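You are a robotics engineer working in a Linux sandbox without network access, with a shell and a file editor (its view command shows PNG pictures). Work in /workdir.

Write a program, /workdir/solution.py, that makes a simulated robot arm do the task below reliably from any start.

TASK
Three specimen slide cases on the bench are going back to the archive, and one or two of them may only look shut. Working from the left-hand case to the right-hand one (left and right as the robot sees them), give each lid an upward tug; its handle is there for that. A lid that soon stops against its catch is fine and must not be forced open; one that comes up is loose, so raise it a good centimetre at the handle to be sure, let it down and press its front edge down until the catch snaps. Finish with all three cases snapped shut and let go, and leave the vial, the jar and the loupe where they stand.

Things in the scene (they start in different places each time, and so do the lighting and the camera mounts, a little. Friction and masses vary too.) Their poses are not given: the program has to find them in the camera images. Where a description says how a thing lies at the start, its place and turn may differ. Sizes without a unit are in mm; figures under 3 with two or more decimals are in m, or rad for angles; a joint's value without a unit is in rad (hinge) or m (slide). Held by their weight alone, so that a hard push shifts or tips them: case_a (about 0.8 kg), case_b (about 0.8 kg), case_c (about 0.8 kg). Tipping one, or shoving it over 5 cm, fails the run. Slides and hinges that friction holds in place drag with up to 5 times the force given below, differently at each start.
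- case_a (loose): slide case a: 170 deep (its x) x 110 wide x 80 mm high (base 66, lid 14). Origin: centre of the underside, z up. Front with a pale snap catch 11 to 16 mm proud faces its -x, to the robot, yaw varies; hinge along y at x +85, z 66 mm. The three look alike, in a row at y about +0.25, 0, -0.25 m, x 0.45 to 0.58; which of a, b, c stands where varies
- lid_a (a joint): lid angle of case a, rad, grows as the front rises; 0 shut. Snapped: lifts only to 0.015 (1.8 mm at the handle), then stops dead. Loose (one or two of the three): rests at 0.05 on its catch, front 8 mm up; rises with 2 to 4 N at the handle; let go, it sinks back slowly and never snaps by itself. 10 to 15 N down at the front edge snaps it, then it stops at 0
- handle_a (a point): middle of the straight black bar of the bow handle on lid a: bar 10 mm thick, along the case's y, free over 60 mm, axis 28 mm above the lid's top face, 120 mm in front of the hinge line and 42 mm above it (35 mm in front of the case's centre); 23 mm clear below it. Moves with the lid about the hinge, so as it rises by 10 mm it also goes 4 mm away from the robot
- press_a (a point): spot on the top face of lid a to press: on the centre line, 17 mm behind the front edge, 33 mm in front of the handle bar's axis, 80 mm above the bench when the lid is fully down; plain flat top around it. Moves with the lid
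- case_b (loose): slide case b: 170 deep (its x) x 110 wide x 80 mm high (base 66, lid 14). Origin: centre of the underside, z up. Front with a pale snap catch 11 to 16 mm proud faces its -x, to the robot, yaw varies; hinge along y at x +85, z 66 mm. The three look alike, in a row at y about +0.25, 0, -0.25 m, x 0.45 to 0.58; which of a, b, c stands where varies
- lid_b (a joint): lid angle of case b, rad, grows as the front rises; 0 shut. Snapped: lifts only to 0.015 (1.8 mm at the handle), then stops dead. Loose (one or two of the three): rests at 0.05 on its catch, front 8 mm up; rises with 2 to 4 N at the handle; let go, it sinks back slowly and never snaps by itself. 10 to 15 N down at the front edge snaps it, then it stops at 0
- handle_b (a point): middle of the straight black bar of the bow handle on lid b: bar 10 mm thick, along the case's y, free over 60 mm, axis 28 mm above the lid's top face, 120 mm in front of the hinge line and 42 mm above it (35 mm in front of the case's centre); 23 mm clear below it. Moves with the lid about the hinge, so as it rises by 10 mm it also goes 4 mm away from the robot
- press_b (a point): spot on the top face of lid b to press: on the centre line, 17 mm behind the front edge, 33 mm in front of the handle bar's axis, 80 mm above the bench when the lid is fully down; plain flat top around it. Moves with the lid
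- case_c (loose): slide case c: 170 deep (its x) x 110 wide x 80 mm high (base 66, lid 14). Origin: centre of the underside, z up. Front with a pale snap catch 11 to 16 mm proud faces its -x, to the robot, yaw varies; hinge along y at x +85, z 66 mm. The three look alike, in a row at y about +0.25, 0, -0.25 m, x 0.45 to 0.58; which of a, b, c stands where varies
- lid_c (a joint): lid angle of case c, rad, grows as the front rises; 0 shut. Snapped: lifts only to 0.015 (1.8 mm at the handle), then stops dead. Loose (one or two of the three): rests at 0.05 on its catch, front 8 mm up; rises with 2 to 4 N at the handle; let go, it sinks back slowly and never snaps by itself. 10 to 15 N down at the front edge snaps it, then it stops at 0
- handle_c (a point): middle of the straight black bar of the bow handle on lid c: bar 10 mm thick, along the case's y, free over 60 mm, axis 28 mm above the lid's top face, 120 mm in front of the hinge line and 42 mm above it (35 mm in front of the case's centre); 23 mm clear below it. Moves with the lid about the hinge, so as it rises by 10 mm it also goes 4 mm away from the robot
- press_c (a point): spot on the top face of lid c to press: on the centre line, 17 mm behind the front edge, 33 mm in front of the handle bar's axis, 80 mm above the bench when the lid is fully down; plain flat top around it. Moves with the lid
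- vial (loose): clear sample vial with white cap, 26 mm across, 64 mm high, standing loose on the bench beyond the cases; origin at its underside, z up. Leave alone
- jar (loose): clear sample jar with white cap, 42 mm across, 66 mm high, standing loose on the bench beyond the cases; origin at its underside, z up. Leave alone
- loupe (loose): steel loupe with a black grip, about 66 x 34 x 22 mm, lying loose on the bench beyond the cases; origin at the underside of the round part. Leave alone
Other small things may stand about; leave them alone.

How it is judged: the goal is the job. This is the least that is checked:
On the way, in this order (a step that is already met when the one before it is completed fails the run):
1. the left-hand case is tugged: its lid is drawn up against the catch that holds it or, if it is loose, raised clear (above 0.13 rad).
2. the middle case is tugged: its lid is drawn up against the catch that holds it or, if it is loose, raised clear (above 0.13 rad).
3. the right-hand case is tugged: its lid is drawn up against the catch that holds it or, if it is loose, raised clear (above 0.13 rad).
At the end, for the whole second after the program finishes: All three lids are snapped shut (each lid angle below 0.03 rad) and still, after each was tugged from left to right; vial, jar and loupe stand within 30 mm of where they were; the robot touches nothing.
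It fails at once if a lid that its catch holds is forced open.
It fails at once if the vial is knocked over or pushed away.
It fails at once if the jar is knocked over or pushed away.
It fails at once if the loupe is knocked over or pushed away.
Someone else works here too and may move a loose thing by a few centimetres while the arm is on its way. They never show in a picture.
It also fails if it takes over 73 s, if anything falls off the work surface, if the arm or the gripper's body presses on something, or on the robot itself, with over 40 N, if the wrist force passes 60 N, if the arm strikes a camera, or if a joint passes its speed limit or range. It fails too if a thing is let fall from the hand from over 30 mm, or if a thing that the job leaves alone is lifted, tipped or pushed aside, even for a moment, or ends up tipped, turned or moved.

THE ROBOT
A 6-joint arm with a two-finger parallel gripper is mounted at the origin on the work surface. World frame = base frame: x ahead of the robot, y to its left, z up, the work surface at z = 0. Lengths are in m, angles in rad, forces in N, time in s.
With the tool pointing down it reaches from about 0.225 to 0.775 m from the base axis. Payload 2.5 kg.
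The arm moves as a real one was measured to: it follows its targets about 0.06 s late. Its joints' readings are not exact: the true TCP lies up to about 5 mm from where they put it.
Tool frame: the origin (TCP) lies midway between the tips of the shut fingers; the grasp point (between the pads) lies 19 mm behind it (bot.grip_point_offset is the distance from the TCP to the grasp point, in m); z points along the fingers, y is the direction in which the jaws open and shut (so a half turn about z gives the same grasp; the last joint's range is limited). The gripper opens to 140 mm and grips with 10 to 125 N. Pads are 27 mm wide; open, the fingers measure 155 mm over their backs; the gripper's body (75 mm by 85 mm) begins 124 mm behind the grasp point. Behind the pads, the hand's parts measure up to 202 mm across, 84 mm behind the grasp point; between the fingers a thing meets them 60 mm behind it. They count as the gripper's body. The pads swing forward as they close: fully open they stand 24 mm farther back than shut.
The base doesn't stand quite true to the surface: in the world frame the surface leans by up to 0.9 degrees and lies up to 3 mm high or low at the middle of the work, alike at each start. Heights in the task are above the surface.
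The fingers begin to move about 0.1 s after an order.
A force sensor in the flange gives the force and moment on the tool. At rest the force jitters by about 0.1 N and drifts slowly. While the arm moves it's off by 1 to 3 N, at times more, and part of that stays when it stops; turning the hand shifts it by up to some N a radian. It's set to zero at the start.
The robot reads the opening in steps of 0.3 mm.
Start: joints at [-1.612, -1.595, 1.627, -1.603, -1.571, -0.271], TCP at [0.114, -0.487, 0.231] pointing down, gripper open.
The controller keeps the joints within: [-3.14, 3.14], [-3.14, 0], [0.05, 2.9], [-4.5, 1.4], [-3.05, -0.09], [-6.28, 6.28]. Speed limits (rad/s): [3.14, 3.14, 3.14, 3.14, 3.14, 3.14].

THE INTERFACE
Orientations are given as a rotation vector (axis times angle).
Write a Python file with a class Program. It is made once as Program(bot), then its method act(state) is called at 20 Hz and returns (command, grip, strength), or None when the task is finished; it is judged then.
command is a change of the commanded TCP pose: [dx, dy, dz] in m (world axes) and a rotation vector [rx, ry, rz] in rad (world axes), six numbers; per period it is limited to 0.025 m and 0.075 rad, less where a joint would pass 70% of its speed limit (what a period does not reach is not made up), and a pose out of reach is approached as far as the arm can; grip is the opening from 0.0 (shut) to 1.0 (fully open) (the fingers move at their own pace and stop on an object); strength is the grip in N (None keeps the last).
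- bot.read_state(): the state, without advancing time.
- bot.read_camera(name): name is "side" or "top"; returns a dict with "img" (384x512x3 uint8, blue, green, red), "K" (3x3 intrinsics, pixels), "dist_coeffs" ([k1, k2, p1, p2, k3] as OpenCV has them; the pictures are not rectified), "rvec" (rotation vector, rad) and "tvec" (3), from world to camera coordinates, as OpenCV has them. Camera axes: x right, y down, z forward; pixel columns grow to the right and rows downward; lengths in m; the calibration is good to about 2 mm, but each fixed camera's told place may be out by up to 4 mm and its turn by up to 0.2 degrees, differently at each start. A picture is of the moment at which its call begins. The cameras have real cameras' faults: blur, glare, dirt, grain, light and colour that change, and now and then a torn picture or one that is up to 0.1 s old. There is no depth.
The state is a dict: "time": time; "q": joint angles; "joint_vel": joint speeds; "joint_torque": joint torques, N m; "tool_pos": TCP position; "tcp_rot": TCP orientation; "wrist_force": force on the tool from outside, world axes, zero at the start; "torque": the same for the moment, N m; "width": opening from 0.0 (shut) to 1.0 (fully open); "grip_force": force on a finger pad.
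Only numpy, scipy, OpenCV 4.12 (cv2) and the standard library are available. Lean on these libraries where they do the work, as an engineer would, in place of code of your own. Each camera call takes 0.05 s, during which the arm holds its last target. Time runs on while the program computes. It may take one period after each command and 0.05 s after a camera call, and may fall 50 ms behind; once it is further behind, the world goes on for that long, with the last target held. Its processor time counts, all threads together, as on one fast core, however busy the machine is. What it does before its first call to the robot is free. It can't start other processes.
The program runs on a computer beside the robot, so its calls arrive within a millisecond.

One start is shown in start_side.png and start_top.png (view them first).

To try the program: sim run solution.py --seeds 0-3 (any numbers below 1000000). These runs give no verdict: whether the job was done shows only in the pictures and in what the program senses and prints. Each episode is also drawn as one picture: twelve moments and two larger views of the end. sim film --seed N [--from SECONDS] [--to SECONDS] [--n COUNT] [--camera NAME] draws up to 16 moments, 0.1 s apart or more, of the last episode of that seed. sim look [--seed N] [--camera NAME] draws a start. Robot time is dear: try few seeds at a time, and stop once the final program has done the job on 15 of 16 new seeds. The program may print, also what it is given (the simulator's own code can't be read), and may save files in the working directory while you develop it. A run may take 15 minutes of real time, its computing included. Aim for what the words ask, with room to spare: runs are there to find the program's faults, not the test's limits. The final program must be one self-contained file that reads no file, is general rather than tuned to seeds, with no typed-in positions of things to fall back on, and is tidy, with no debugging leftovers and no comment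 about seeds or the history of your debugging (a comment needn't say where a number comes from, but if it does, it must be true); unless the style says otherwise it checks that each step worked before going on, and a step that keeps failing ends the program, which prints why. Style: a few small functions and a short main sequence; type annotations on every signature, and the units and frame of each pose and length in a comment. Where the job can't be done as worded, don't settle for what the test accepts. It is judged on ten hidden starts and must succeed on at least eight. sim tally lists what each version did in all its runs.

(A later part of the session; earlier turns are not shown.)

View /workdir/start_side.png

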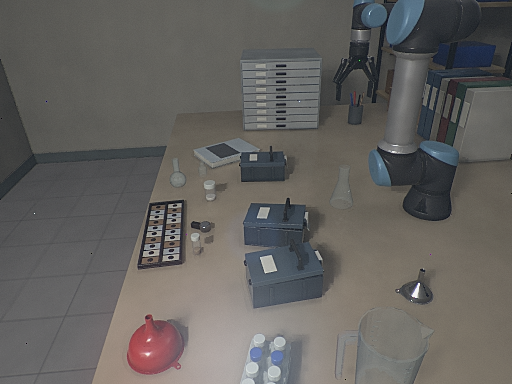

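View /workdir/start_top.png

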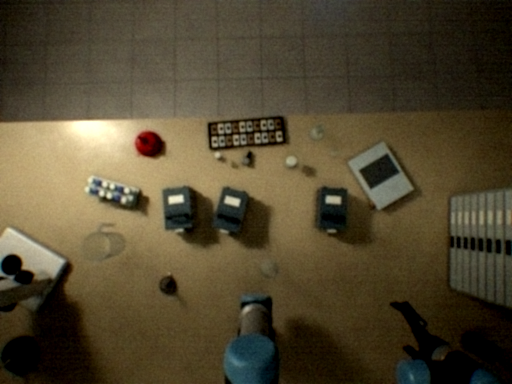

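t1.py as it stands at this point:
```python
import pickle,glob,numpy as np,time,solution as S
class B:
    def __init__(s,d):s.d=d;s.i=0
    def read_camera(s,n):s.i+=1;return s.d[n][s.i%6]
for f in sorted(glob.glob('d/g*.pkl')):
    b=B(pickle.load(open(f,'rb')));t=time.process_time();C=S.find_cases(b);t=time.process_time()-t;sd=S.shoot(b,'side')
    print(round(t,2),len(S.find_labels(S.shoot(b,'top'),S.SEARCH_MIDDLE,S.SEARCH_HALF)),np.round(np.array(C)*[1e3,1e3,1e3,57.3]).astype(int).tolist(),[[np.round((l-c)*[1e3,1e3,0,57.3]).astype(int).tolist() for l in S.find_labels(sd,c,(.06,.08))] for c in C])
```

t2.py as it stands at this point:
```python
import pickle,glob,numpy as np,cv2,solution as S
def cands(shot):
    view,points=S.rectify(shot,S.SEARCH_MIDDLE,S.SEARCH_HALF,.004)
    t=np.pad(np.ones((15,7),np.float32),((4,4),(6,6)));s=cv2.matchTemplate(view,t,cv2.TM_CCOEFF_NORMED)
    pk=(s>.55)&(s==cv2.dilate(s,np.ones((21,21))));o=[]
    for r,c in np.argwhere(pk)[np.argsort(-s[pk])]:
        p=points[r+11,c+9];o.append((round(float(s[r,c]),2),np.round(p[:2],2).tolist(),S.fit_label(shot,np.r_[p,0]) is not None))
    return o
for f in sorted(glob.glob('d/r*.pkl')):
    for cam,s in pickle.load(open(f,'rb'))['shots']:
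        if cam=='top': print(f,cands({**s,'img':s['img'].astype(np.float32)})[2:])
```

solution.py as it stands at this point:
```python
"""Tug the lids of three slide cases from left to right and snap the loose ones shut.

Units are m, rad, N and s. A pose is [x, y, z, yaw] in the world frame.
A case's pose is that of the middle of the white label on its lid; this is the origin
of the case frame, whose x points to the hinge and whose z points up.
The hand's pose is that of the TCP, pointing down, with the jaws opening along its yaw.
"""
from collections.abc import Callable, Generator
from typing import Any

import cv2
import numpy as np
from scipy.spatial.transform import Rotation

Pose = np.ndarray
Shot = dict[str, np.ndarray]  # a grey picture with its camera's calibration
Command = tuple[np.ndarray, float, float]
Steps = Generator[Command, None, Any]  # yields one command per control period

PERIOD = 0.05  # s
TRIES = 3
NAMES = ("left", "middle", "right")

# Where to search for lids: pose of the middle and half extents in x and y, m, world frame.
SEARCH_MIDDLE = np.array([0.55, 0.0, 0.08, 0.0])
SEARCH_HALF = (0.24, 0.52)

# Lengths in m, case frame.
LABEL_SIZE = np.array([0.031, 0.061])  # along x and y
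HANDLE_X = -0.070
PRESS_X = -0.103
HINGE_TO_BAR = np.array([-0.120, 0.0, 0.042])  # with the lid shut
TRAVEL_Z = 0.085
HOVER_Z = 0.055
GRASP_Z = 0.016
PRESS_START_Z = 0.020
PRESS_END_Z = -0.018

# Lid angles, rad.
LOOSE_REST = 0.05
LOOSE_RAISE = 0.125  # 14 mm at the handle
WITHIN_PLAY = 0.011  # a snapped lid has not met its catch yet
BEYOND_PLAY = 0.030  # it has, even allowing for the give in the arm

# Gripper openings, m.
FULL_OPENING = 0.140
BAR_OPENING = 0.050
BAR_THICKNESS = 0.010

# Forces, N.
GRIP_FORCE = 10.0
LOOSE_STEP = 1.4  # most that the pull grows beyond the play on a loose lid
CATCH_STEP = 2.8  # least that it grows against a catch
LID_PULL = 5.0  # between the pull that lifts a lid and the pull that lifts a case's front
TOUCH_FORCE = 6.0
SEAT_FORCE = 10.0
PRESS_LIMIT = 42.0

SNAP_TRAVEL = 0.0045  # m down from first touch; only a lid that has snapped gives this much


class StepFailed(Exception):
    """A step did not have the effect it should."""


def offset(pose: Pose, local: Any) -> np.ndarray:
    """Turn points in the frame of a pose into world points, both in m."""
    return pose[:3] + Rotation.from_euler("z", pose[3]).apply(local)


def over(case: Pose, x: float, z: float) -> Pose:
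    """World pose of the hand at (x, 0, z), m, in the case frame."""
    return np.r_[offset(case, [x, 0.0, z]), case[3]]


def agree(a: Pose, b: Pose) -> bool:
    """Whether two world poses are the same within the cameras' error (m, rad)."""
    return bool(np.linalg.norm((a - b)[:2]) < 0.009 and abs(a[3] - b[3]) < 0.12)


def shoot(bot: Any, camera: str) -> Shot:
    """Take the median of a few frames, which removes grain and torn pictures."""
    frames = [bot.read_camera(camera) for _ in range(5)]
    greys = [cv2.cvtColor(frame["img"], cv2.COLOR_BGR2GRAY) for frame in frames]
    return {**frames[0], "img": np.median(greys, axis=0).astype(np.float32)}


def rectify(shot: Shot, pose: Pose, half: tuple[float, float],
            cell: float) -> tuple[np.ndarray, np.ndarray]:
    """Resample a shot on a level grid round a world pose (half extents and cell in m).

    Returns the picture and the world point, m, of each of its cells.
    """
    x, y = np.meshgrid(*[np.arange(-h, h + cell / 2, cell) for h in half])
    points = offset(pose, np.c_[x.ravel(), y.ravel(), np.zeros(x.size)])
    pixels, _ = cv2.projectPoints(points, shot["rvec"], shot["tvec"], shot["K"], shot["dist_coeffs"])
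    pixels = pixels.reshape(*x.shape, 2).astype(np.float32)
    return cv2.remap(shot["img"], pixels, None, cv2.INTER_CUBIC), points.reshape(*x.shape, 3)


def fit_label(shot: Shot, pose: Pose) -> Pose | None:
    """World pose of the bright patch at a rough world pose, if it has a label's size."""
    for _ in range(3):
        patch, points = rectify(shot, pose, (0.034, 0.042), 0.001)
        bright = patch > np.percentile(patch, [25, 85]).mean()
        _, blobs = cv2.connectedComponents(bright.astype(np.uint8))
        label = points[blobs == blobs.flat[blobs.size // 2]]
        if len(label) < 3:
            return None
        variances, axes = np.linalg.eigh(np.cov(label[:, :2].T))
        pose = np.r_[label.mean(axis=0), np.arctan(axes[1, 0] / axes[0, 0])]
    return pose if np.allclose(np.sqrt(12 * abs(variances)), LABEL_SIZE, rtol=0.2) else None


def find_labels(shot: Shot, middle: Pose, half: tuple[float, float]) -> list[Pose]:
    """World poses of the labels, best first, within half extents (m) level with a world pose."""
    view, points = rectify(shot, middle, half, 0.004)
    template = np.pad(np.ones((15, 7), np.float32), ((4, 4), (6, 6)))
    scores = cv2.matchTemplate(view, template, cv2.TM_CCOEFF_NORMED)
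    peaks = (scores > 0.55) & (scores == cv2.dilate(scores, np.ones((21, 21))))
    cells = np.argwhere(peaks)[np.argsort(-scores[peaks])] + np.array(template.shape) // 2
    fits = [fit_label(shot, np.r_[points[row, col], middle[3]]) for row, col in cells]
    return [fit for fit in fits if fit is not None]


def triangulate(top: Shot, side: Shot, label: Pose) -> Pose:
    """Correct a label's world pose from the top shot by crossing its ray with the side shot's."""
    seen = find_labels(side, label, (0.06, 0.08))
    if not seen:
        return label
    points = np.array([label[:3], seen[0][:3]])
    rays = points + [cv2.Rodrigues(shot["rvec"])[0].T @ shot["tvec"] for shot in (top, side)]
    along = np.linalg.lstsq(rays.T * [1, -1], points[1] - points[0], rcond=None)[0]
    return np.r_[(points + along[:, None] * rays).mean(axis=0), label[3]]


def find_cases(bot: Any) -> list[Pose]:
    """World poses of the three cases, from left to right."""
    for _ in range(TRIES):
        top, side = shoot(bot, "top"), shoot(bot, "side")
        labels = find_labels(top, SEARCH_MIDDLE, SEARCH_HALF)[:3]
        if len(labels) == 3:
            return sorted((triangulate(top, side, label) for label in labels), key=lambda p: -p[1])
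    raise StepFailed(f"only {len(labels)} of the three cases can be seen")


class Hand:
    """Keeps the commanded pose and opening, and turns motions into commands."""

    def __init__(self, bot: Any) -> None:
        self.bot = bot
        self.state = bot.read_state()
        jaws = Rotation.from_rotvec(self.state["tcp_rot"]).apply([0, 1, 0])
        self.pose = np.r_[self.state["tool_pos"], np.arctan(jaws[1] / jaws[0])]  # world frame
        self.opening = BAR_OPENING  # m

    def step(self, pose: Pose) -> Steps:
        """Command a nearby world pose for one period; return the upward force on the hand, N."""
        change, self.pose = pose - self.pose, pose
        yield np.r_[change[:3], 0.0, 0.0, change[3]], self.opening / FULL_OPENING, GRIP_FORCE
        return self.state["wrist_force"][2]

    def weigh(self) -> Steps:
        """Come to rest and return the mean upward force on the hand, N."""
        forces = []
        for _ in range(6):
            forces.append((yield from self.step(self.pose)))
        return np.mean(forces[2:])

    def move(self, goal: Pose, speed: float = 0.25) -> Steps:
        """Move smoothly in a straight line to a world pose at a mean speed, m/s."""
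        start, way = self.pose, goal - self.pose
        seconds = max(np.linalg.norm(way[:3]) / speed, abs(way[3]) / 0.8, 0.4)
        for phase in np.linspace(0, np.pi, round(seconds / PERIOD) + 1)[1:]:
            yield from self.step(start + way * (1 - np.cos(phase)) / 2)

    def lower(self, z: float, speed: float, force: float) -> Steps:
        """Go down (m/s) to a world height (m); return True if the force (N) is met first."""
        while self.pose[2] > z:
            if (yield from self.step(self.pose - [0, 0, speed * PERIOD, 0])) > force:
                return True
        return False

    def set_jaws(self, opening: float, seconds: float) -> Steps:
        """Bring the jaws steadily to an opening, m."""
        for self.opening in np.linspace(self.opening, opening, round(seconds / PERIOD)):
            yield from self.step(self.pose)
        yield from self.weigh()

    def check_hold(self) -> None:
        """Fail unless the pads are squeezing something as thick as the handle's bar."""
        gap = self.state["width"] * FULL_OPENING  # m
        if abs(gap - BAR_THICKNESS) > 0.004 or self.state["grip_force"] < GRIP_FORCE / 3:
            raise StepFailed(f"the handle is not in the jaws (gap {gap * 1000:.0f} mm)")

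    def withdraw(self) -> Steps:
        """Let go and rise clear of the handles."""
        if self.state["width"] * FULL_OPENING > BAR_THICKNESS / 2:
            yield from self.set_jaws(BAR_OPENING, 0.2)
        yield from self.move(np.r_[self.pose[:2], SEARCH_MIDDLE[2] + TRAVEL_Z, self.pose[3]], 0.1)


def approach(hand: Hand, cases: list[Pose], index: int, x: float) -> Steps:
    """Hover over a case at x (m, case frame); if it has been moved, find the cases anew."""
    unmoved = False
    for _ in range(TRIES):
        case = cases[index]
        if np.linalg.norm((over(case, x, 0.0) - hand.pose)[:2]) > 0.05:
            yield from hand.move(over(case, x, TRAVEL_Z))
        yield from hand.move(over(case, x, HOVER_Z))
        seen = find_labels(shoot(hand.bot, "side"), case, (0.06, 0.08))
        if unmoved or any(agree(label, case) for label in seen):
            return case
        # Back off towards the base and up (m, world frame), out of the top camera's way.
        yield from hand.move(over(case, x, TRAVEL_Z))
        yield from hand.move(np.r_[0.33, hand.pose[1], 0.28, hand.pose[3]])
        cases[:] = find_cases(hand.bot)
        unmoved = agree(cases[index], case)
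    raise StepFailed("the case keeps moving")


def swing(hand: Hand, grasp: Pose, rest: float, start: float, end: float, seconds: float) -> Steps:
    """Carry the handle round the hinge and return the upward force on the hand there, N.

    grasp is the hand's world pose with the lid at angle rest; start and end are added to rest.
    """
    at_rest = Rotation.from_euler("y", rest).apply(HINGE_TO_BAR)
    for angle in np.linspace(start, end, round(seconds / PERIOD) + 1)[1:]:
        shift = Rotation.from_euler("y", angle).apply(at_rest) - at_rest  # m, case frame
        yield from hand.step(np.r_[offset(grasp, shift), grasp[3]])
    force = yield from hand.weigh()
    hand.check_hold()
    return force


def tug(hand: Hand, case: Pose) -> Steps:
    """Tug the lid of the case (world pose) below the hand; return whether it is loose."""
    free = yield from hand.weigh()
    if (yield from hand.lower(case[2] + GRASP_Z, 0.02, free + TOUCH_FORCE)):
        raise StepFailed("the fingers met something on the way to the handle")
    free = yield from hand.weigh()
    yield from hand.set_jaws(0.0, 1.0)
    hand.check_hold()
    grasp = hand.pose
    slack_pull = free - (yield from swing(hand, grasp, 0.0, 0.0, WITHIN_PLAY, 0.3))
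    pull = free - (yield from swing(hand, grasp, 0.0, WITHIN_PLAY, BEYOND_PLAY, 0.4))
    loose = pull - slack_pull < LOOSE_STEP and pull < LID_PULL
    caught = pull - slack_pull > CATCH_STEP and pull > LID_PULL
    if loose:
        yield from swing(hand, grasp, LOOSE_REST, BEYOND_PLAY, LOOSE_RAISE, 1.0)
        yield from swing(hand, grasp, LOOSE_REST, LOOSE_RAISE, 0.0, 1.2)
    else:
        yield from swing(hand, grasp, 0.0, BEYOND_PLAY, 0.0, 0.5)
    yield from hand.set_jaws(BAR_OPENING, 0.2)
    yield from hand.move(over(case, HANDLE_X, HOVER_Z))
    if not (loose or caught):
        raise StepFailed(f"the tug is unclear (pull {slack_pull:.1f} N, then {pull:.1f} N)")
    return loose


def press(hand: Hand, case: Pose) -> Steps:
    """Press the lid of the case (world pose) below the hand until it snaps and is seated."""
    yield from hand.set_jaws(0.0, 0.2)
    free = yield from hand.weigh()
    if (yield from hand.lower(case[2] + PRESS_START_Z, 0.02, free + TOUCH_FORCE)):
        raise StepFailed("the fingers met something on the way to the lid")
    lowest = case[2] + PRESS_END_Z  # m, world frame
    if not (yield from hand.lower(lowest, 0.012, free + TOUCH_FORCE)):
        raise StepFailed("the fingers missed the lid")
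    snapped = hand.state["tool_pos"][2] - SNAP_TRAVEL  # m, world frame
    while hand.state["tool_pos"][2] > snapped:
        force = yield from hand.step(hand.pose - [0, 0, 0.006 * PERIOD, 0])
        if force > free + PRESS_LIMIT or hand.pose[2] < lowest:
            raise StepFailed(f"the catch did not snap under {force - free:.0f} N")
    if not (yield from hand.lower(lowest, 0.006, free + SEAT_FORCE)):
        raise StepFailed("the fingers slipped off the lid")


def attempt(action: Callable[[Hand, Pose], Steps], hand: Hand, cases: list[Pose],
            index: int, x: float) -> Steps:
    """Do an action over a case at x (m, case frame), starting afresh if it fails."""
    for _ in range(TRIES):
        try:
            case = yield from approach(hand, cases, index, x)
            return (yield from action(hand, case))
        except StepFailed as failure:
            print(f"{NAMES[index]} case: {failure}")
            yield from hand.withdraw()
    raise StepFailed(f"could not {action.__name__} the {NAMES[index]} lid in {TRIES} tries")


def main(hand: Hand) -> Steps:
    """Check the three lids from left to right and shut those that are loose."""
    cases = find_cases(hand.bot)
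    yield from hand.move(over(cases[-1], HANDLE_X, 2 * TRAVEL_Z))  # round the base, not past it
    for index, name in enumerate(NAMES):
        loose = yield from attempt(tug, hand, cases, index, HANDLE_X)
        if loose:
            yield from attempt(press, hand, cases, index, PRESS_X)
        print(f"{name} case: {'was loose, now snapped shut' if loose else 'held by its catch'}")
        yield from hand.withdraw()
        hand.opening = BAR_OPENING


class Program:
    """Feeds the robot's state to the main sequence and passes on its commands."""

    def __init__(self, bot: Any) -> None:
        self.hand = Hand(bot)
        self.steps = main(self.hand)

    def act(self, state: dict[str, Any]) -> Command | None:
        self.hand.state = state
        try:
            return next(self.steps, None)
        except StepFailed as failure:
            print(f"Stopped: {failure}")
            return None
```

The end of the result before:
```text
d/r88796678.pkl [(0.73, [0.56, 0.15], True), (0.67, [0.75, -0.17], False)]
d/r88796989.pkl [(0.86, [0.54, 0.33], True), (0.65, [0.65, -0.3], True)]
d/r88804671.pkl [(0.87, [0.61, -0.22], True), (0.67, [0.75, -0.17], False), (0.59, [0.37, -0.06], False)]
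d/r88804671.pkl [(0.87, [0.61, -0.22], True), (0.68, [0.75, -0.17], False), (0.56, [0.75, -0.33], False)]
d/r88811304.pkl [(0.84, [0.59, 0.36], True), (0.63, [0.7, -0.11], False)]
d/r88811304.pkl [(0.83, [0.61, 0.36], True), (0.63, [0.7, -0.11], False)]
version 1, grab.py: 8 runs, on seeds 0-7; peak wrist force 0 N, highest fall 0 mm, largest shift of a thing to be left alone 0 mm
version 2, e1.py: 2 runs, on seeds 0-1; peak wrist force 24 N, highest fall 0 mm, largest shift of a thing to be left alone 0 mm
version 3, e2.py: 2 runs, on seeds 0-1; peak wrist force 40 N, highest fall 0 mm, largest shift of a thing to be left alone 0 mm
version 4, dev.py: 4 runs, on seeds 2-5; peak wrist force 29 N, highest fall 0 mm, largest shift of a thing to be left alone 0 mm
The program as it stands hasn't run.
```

```bash
cd /workdir; cat > ed.py <<'E'
s=open('solution.py').read()
def rep(a,b):
    global s
    assert s.count(a)==1,a
    s=s.replace(a,b)
rep('''    return pose if np.allclose(np.sqrt(12 * abs(variances)), LABEL_SIZE, rtol=0.2) else None
''','''    sized = np.allclose(np.sqrt(12 * abs(variances)), LABEL_SIZE, rtol=0.2)
    return pose if sized and np.median(patch[bright]) > 1.4 * np.percentile(patch[~bright], 70) else None
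''')
rep("World pose of the bright patch at a rough world pose, if it has a label's size.","World pose of the bright patch at a rough world pose, if it is label-sized on a dark ground.")
rep("LOOSE_STEP = 1.4","LOOSE_STEP = 2.2")
rep("TOUCH_FORCE = 6.0","SIDE_FORCE = 1.5\nTOUCH_FORCE = 6.0")
a=s.index("    def set_jaws");b=s.index("def approach")
s=s[:a]+'''    def gap(self) -> float:
        """Measured opening of the jaws, m."""
        return self.state["width"] * FULL_OPENING

    def set_jaws(self, opening: float) -> Steps:
        """Bring the jaws to an opening, m, and return the upward force on the hand, N."""
        self.opening = opening
        for _ in range(3):
            yield from self.step(self.pose)
        return (yield from self.weigh())

    def grip_bar(self) -> Steps:
        """Close slowly; when one pad meets the bar, centre on it so as not to shove the case."""
        axis = np.array([np.cos(self.pose[3]), np.sin(self.pose[3]), 0.0])  # world frame
        free, push = self.state["wrist_force"], 0.0
        while self.opening > BAR_THICKNESS and abs(push) < SIDE_FORCE:
            self.opening -= 0.024 * PERIOD
            yield from self.step(self.pose)
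            push = (self.state["wrist_force"] - free) @ axis
        if abs(push) >= SIDE_FORCE:
            shift = np.sign(push) * (self.opening - BAR_THICKNESS) / 2  # m along the axis
            yield from self.move(self.pose + np.r_[shift * axis, 0.0])
        yield from self.set_jaws(0.0)
        self.check_hold()

    def check_hold(self) -> None:
        """Fail unless the pads are squeezing something as thick as the handle's bar."""
        if abs(self.gap() - BAR_THICKNESS) > 0.004 or self.state["grip_force"] < GRIP_FORCE / 3:
            raise StepFailed(f"the handle is not in the jaws (gap {self.gap() * 1000:.0f} mm)")

    def withdraw(self) -> Steps:
        """Let go of anything held, rise clear of the handles and open the jaws."""
        if self.opening < BAR_OPENING and self.gap() > BAR_THICKNESS / 2:
            yield from self.set_jaws(BAR_OPENING)
        yield from self.move(np.r_[self.pose[:2], SEARCH_MIDDLE[2] + TRAVEL_Z, self.pose[3]], 0.12)
        self.opening = BAR_OPENING


'''+s[b:]
rep('''    yield from hand.set_jaws(0.0, 1.0)
    hand.check_hold()
''','''    yield from hand.grip_bar()
''')
rep("LOOSE_RAISE, 0.0, 1.2)","LOOSE_RAISE, LET_GO, 1.0)")
rep("BEYOND_PLAY, 0.0, 0.5)","BEYOND_PLAY, LET_GO, 0.4)")
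rep("WITHIN_PLAY = 0.011","LET_GO = 0.005  # just short of where the lid rests, so that the handle is not pushed down\nWITHIN_PLAY = 0.011")
rep("hand.set_jaws(BAR_OPENING, 0.2)","hand.set_jaws(BAR_OPENING)")
rep('''    yield from hand.set_jaws(0.0, 0.2)
    free = yield from hand.weigh()
''','''    free = yield from hand.set_jaws(0.0)
''')
rep("        hand.opening = BAR_OPENING\n","")
open('solution.py','w').write(s)
E
python3 ed.py; python3 t1.py | cut -c1-8; python3 t2.py
cat > t3.py <<'E'
import pickle,glob,numpy as np,solution as S
R={'top':[],'side':[]}
for f in sorted(glob.glob('d/r*.pkl')+glob.glob('d/g*.pkl')):
    d=pickle.load(open(f,'rb'))
    sh=d['shots'] if 'shots' in d else [(n,{**d[n][0],'img':np.median([x['img']@[.114,.587,.299] for x in d[n]],0)}) for n in d]
    for cam,s in sh:
        s={**s,'img':s['img'].astype(np.float32)}
        for p in S.find_labels(s,S.SEARCH_MIDDLE,S.SEARCH_HALF):
            a,_=S.rectify(s,p,(.034,.042),.001);b=a>np.percentile(a,[25,85]).mean();R[cam].append(np.median(a[b])/np.percentile(a[~b],70))
for k in R:print(k,len(R[k]),np.sort(R[k])[:8].round(2),np.median(R[k]))
E
python3 t3.py; cat solution.py wrap.txt > dev.py; sim run dev.py --seeds 2; sim run dev.py --seeds 6-8
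```

```text
0.1 3 [[
0.08 3 [
0.08 3 [
0.07 3 [
0.07 3 [
0.07 3 [
0.07 3 [
0.07 3 [
d/r88796678.pkl [(0.73, [0.56, 0.15], True), (0.67, [0.75, -0.17], False)]
d/r88796989.pkl [(0.86, [0.54, 0.33], True), (0.65, [0.65, -0.3], False)]
d/r88804671.pkl [(0.87, [0.61, -0.22], True), (0.67, [0.75, -0.17], False), (0.59, [0.37, -0.06], False)]
d/r88804671.pkl [(0.87, [0.61, -0.22], True), (0.68, [0.75, -0.17], False), (0.56, [0.75, -0.33], False)]
d/r88811304.pkl [(0.84, [0.59, 0.36], True), (0.63, [0.7, -0.11], False)]
d/r88811304.pkl [(0.83, [0.61, 0.36], True), (0.63, [0.7, -0.11], False)]
top 42 [1.74 1.74 2.1  2.16 2.23 2.33 2.33 2.5 ] 2.8882537
side 129 [1.4  1.41 1.41 1.41 1.41 1.41 1.41 1.41] 2.2924442
seed 2: ran (52.85 s)
  peaks (forces smoothed over 0.04 s; joint_speed as a share of its limit): {'wrist_N': 28.25, 'joint_speed': 0.42}; upsets: ['case_a was moved 19 mm at 4.2 s']
  printed:
    survey t=0.5 [[591, 362, 85, -17], [533, 36, 79, 5], [496, -322, 71, -14]]
    survey t=7.2 [[607, 353, 84, -17], [533, 36, 79, 5], [496, -322, 71, -14]]
      press peak 28.9 last 11.1 travel 7.8 endz-label 1.2
    left case: was loose, now snapped shut
      press peak 29.3 last 11.8 travel 7.9 endz-label 2.1
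    middle case: was loose, now snapped shut
    right case: held by its catch
    shift [[0, 4, 2], [6, 4, 1], [7, -2, -1]] id 14391332
seed 2 drawn, picture: /workdir/pics/film_17_2.png
1 run
seed 6: ran (49.4 s)
  peaks (forces smoothed over 0.04 s; joint_speed as a share of its limit): {'wrist_N': 28.24, 'joint_speed': 0.39}
  printed:
    survey t=0.5 [[558, 345, 85, -5], [549, 79, 80, 15], [644, -180, 80, -13]]
      press peak 28.5 last 11.1 travel 7.7 endz-label 0.2
    left case: was loose, now snapped shut
    middle case: held by its catch
      press peak 27.7 last 9.9 travel 7.9 endz-label -1.0
    right case: was loose, now snapped shut
    shift [[-5, 4, 1], [-1, 1, 1], [-2, 5, 2]] id 14445009
seed 7: ran (49.25 s)
  peaks (forces smoothed over 0.04 s; joint_speed as a share of its limit): {'wrist_N': 28.44, 'joint_speed': 0.5}
  printed:
    survey t=0.5 [[474, 349, 87, 13], [550, -4, 82, 10], [449, -306, 77, -26]]
      press peak 29.5 last 10.4 travel 7.8 endz-label -1.4
    left case: was loose, now snapped shut
      press peak 27.3 last 12.4 travel 7.7 endz-label -1.7
    middle case: was loose, now snapped shut
    right case: held by its catch
    shift [[-2, 2, 0], [1, 4, 1], [1, 0, 1]] id 14445585
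seed 8: ran (53.0 s)
  peaks (forces smoothed over 0.04 s; joint_speed as a share of its limit): {'wrist_N': 28.6, 'joint_speed': 0.41}; upsets: ['case_a was moved 16 mm at 4.0 s']
  printed:
    survey t=0.5 [[511, 341, 91, 30], [604, 48, 84, -11], [485, -308, 84, -12]]
    survey t=6.5 [[520, 354, 91, 30], [604, 48, 84, -11], [486, -307, 84, -12]]
      press peak 28.3 last 11.3 travel 7.8 endz-label -6.2
    left case: was loose, now snapped shut
    middle case: held by its catch
      press peak 29.2 last 10.3 travel 7.7 endz-label -6.1
    right case: was loose, now snapped shut
    shift [[0, 2, 1], [-2, 0, 0], [0, 5, 2]] id 14452836
seed 6 drawn, picture: /workdir/pics/film_20_6.png
seed 7 drawn, picture: /workdir/pics/film_20_7.png
seed 8 drawn, picture: /workdir/pics/film_20_8.png
3 run
```

```bash
cd /workdir; sed -i 's/if b==0:/if b==LET_GO:/' wrap.txt; cat > t4.py <<'E'
import pickle,sys,numpy as np
np.set_printoptions(suppress=True,precision=1,linewidth=250)
for f in sys.argv[1:]:
    L=np.array(pickle.load(open(f'd/r{f}.pkl','rb'))['log']);w=L[:,7]*140
    for k in range(40,len(w)-10):
        if w[k-1]>=10.2 and w[k]<10.2 and w[k+8]>7:
            s=slice(k-26,k+4);print('gap',w[s]);print('fx ',L[s,4]-L[k-36,4]);print('x  ',(L[s,1]-L[k-36,1])*1e3);print()
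E
python3 t4.py 14391332 14445009
cat > t3.py <<'E'
import pickle,glob,numpy as np,solution as S
for f in sorted(glob.glob('d/r*.pkl')):
    d=pickle.load(open(f,'rb'));o=[]
    for cam,s in d['shots']:
        if cam=='top':continue
        s={**s,'img':s['img'].astype(np.float32)};r=[]
        for p in d['cases'][-1]:
            q=S.find_labels(s,p,(.06,.08));p=q[0] if q else p
            a,_=S.rectify(s,p,(.034,.042),.001);b=a>np.percentile(a,[25,85]).mean();r.append('%.2f'%(np.median(a[b])/np.percentile(a[~b],70))+('' if q else '!'))
        o.append(' '.join(r))
    print(f,' | '.join(o))
E
python3 t3.py
```

```text
gap [40.6 39.2 38.1 36.7 35.6 34.5 33.2 32.1 31.  29.6 28.5 27.1 26.  24.9 23.6 22.5 21.4 20.  18.9 17.5 16.4 15.3 14.  12.9 11.8 10.4  9.6  9.3  9.3  9.3]
fx  [-0.1 -0.2 -0.1  0.1  0.1  0.1 -0.  -0.3  0.1 -0.1  0.2  0.  -0.  -0.1 -0.1 -0.2 -0.2  0.1  0.   0.2 -0.2 -0.1  0.1  0.2  1.   0.  -0.  -0.1 -0.5 -0.4]
x   [0.  0.  0.  0.  0.  0.  0.  0.  0.  0.  0.  0.  0.  0.  0.  0.  0.  0.  0.  0.  0.  0.  0.  0.  0.1 0.1 0.1 0.  0.1 0.1]

gap [40.6 39.2 38.1 36.7 35.6 34.5 33.2 32.1 31.  29.6 28.5 27.1 26.  24.9 23.6 22.5 21.4 20.  18.9 17.5 16.4 15.3 14.  12.9 11.5 10.4  9.6  9.3  9.3  9.3]
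fx  [ 0.2  0.2  0.2  0.2  0.3  0.4  0.4  0.4 -0.1  0.4  0.5  0.3  0.2  0.2  0.3  0.1 -0.   0.4 -1.2  0.4  0.1 -0.1  0.3 -0.1  0.1 -0.1 -1.  -1.1 -1.  -1.4]
x   [ 0.  -0.   0.   0.   0.  -0.   0.   0.   0.   0.   0.   0.   0.   0.   0.   0.  -0.   0.  -0.1 -0.1 -0.1 -0.1 -0.1 -0.1 -0.1 -0.1 -0.  -0.  -0.  -0. ]

gap [40.6 39.2 38.1 36.7 35.6 34.5 33.2 32.1 31.  29.6 28.5 27.1 26.  24.9 23.6 22.5 21.4 20.  18.9 17.5 16.4 15.3 14.  12.9 11.5 10.4  9.6  9.3  9.3  9.3]
fx  [-0.1 -0.   0.3  0.1  0.2  0.1  0.3  0.1  0.1  0.1  0.3  0.1  0.1  0.1 -1.  -0.2 -0.6 -0.5 -0.2  0.1  0.3  0.3 -0.2 -0.1 -0.1 -0.2 -0.8 -1.  -0.6 -0.6]
x   [ 0.   0.   0.  -0.   0.   0.   0.   0.   0.   0.   0.  -0.   0.   0.  -0.1 -0.1 -0.1 -0.1 -0.1 -0.1 -0.1 -0.1 -0.1 -0.1 -0.1 -0.1 -0.  -0.  -0.1 -0. ]

gap [40.6 39.2 38.1 36.7 35.6 34.5 33.2 32.1 31.  29.6 28.5 27.1 26.  24.9 23.6 22.5 21.4 20.  18.9 17.5 16.4 15.3 14.  12.9 11.5 10.4  9.6  9.3  9.3  9.3]
fx  [-0.1  0.   0.1  0.3 -0.  -0.   0.1  0.   0.1  0.1  0.1  0.2 -0.1 -0.1  0.4  0.2  0.5  0.5  0.4  0.4  0.1  0.7  0.5  0.4 -0.   0.3  0.4  0.2  0.5  0.4]
x   [-0.   0.  -0.  -0.   0.   0.   0.   0.   0.   0.   0.   0.   0.   0.   0.   0.1  0.1  0.1  0.1  0.1  0.1  0.1  0.1  0.1  0.1  0.1  0.1  0.1  0.1  0.1]

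gap [40.6 39.2 38.1 36.7 35.6 34.5 33.2 32.1 31.  29.6 28.5 27.1 26.  24.9 23.6 22.5 21.4 20.  18.9 17.5 16.4 15.3 14.  12.9 11.5 10.4  9.6  9.   9.   9. ]
fx  [ 0.  -0.3 -0.3 -0.  -0.1  0.1  0.  -0.  -0.2  0.1  0.1  0.   0.   0.2 -0.2 -0.1 -0.1  0.2 -0.1  0.1 -0.1  0.3  0.2 -0.1  0.4  0.2  0.3  0.1  0.2  0.1]
x   [-0.   0.   0.   0.   0.  -0.   0.  -0.  -0.   0.   0.   0.   0.   0.   0.  -0.   0.   0.  -0.   0.   0.   0.   0.   0.   0.1  0.1  0.1  0.1  0.1  0.1]

gap [40.6 39.2 38.1 36.7 35.6 34.5 33.2 32.1 31.  29.6 28.5 27.1 26.  24.9 23.6 22.5 21.4 20.  18.9 17.5 16.4 15.3 14.  12.9 11.5 10.4  9.6  9.3  9.3  9.3]
fx  [ 0.  -0.3  0.   0.  -0.2  0.1  0.  -0.1 -0.1 -0.3 -0.2 -0.1 -0.2 -0.4  0.2 -0.2 -0.4 -0.2 -0.1 -0.4 -0.1  0.9 -0.5 -0.3 -0.3 -0.3  1.2  1.1  1.1  0.7]
x   [ 0.   0.   0.  -0.   0.   0.   0.  -0.  -0.   0.   0.   0.  -0.   0.   0.  -0.  -0.  -0.   0.   0.   0.   0.1  0.1  0.1  0.1  0.1  0.1  0.1  0.1  0.1]

d/r14391332.pkl 2.26 2.28 2.31 | 2.26 2.55! 1.86! | 2.26 2.29 2.31 | 2.27 1.21! 1.09! | 2.26 1.96! 2.28 | 2.24 2.29 2.29! | 2.25 2.28 2.34 | 2.25 2.28 2.29 | 2.25 2.29 2.28
d/r14445009.pkl 2.11 2.29 2.39 | 2.13 2.28 2.38 | 2.15 2.28 2.43 | 2.08 2.28 2.43 | 2.09 2.29 2.41 | 2.09 2.28 2.38 | 2.11 2.26 2.33
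d/r14445585.pkl 2.07 2.32 2.35 | 2.06 2.30 2.24 | 2.05 2.29 2.25 | 2.05 2.33 2.38 | 2.05 2.32 1.35! | 2.05 2.30 2.32 | 2.05 2.30 2.32
d/r14452836.pkl 2.16 2.30 2.10 | 2.14 2.29 2.00 | 2.14 2.28 2.07 | 2.15 2.26 2.00 | 2.14 2.29 1.99 | 2.18 2.29 2.27 | 2.15 2.29 2.09 | 2.15 2.29 2.09 | 2.15 2.28 2.11
d/r88796678.pkl 2.49 2.56 2.55 | 2.47 2.54 2.56 | 2.50 2.52 2.51 | 2.49 2.56 2.61! | 2.47 2.57 2.39 | 2.47 2.52 2.57 | 2.48 2.54 2.56
d/r88796989.pkl 1.99 2.12 2.15 | 1.97 2.09 2.10 | 1.98 2.08 2.09 | 2.01 2.14 2.63! | 2.01 2.12 2.19 | 2.01 2.12 2.18 | 2.02 2.11 2.22
d/r88804671.pkl 2.61 2.63 2.71 | 2.60 2.61 2.70 | 2.64 2.60 2.71 | 2.61 2.62 2.68 | 2.64 2.64 2.72 | 2.63 2.62 2.68 | 2.62 2.60 2.68 | 2.60 2.64 2.69 | 2.62 2.62 2.67
d/r88811304.pkl 2.26 2.28 2.31 | 2.26 2.55! 1.86! | 2.26 2.29 2.31 | 2.27 1.21! 1.09! | 2.27 1.21! 1.08! | 2.26 1.96! 2.28 | 2.24 2.29 2.29! | 2.25 2.28 2.34 | 2.25 2.28 2.29 | 2.25 2.29 2.29
```

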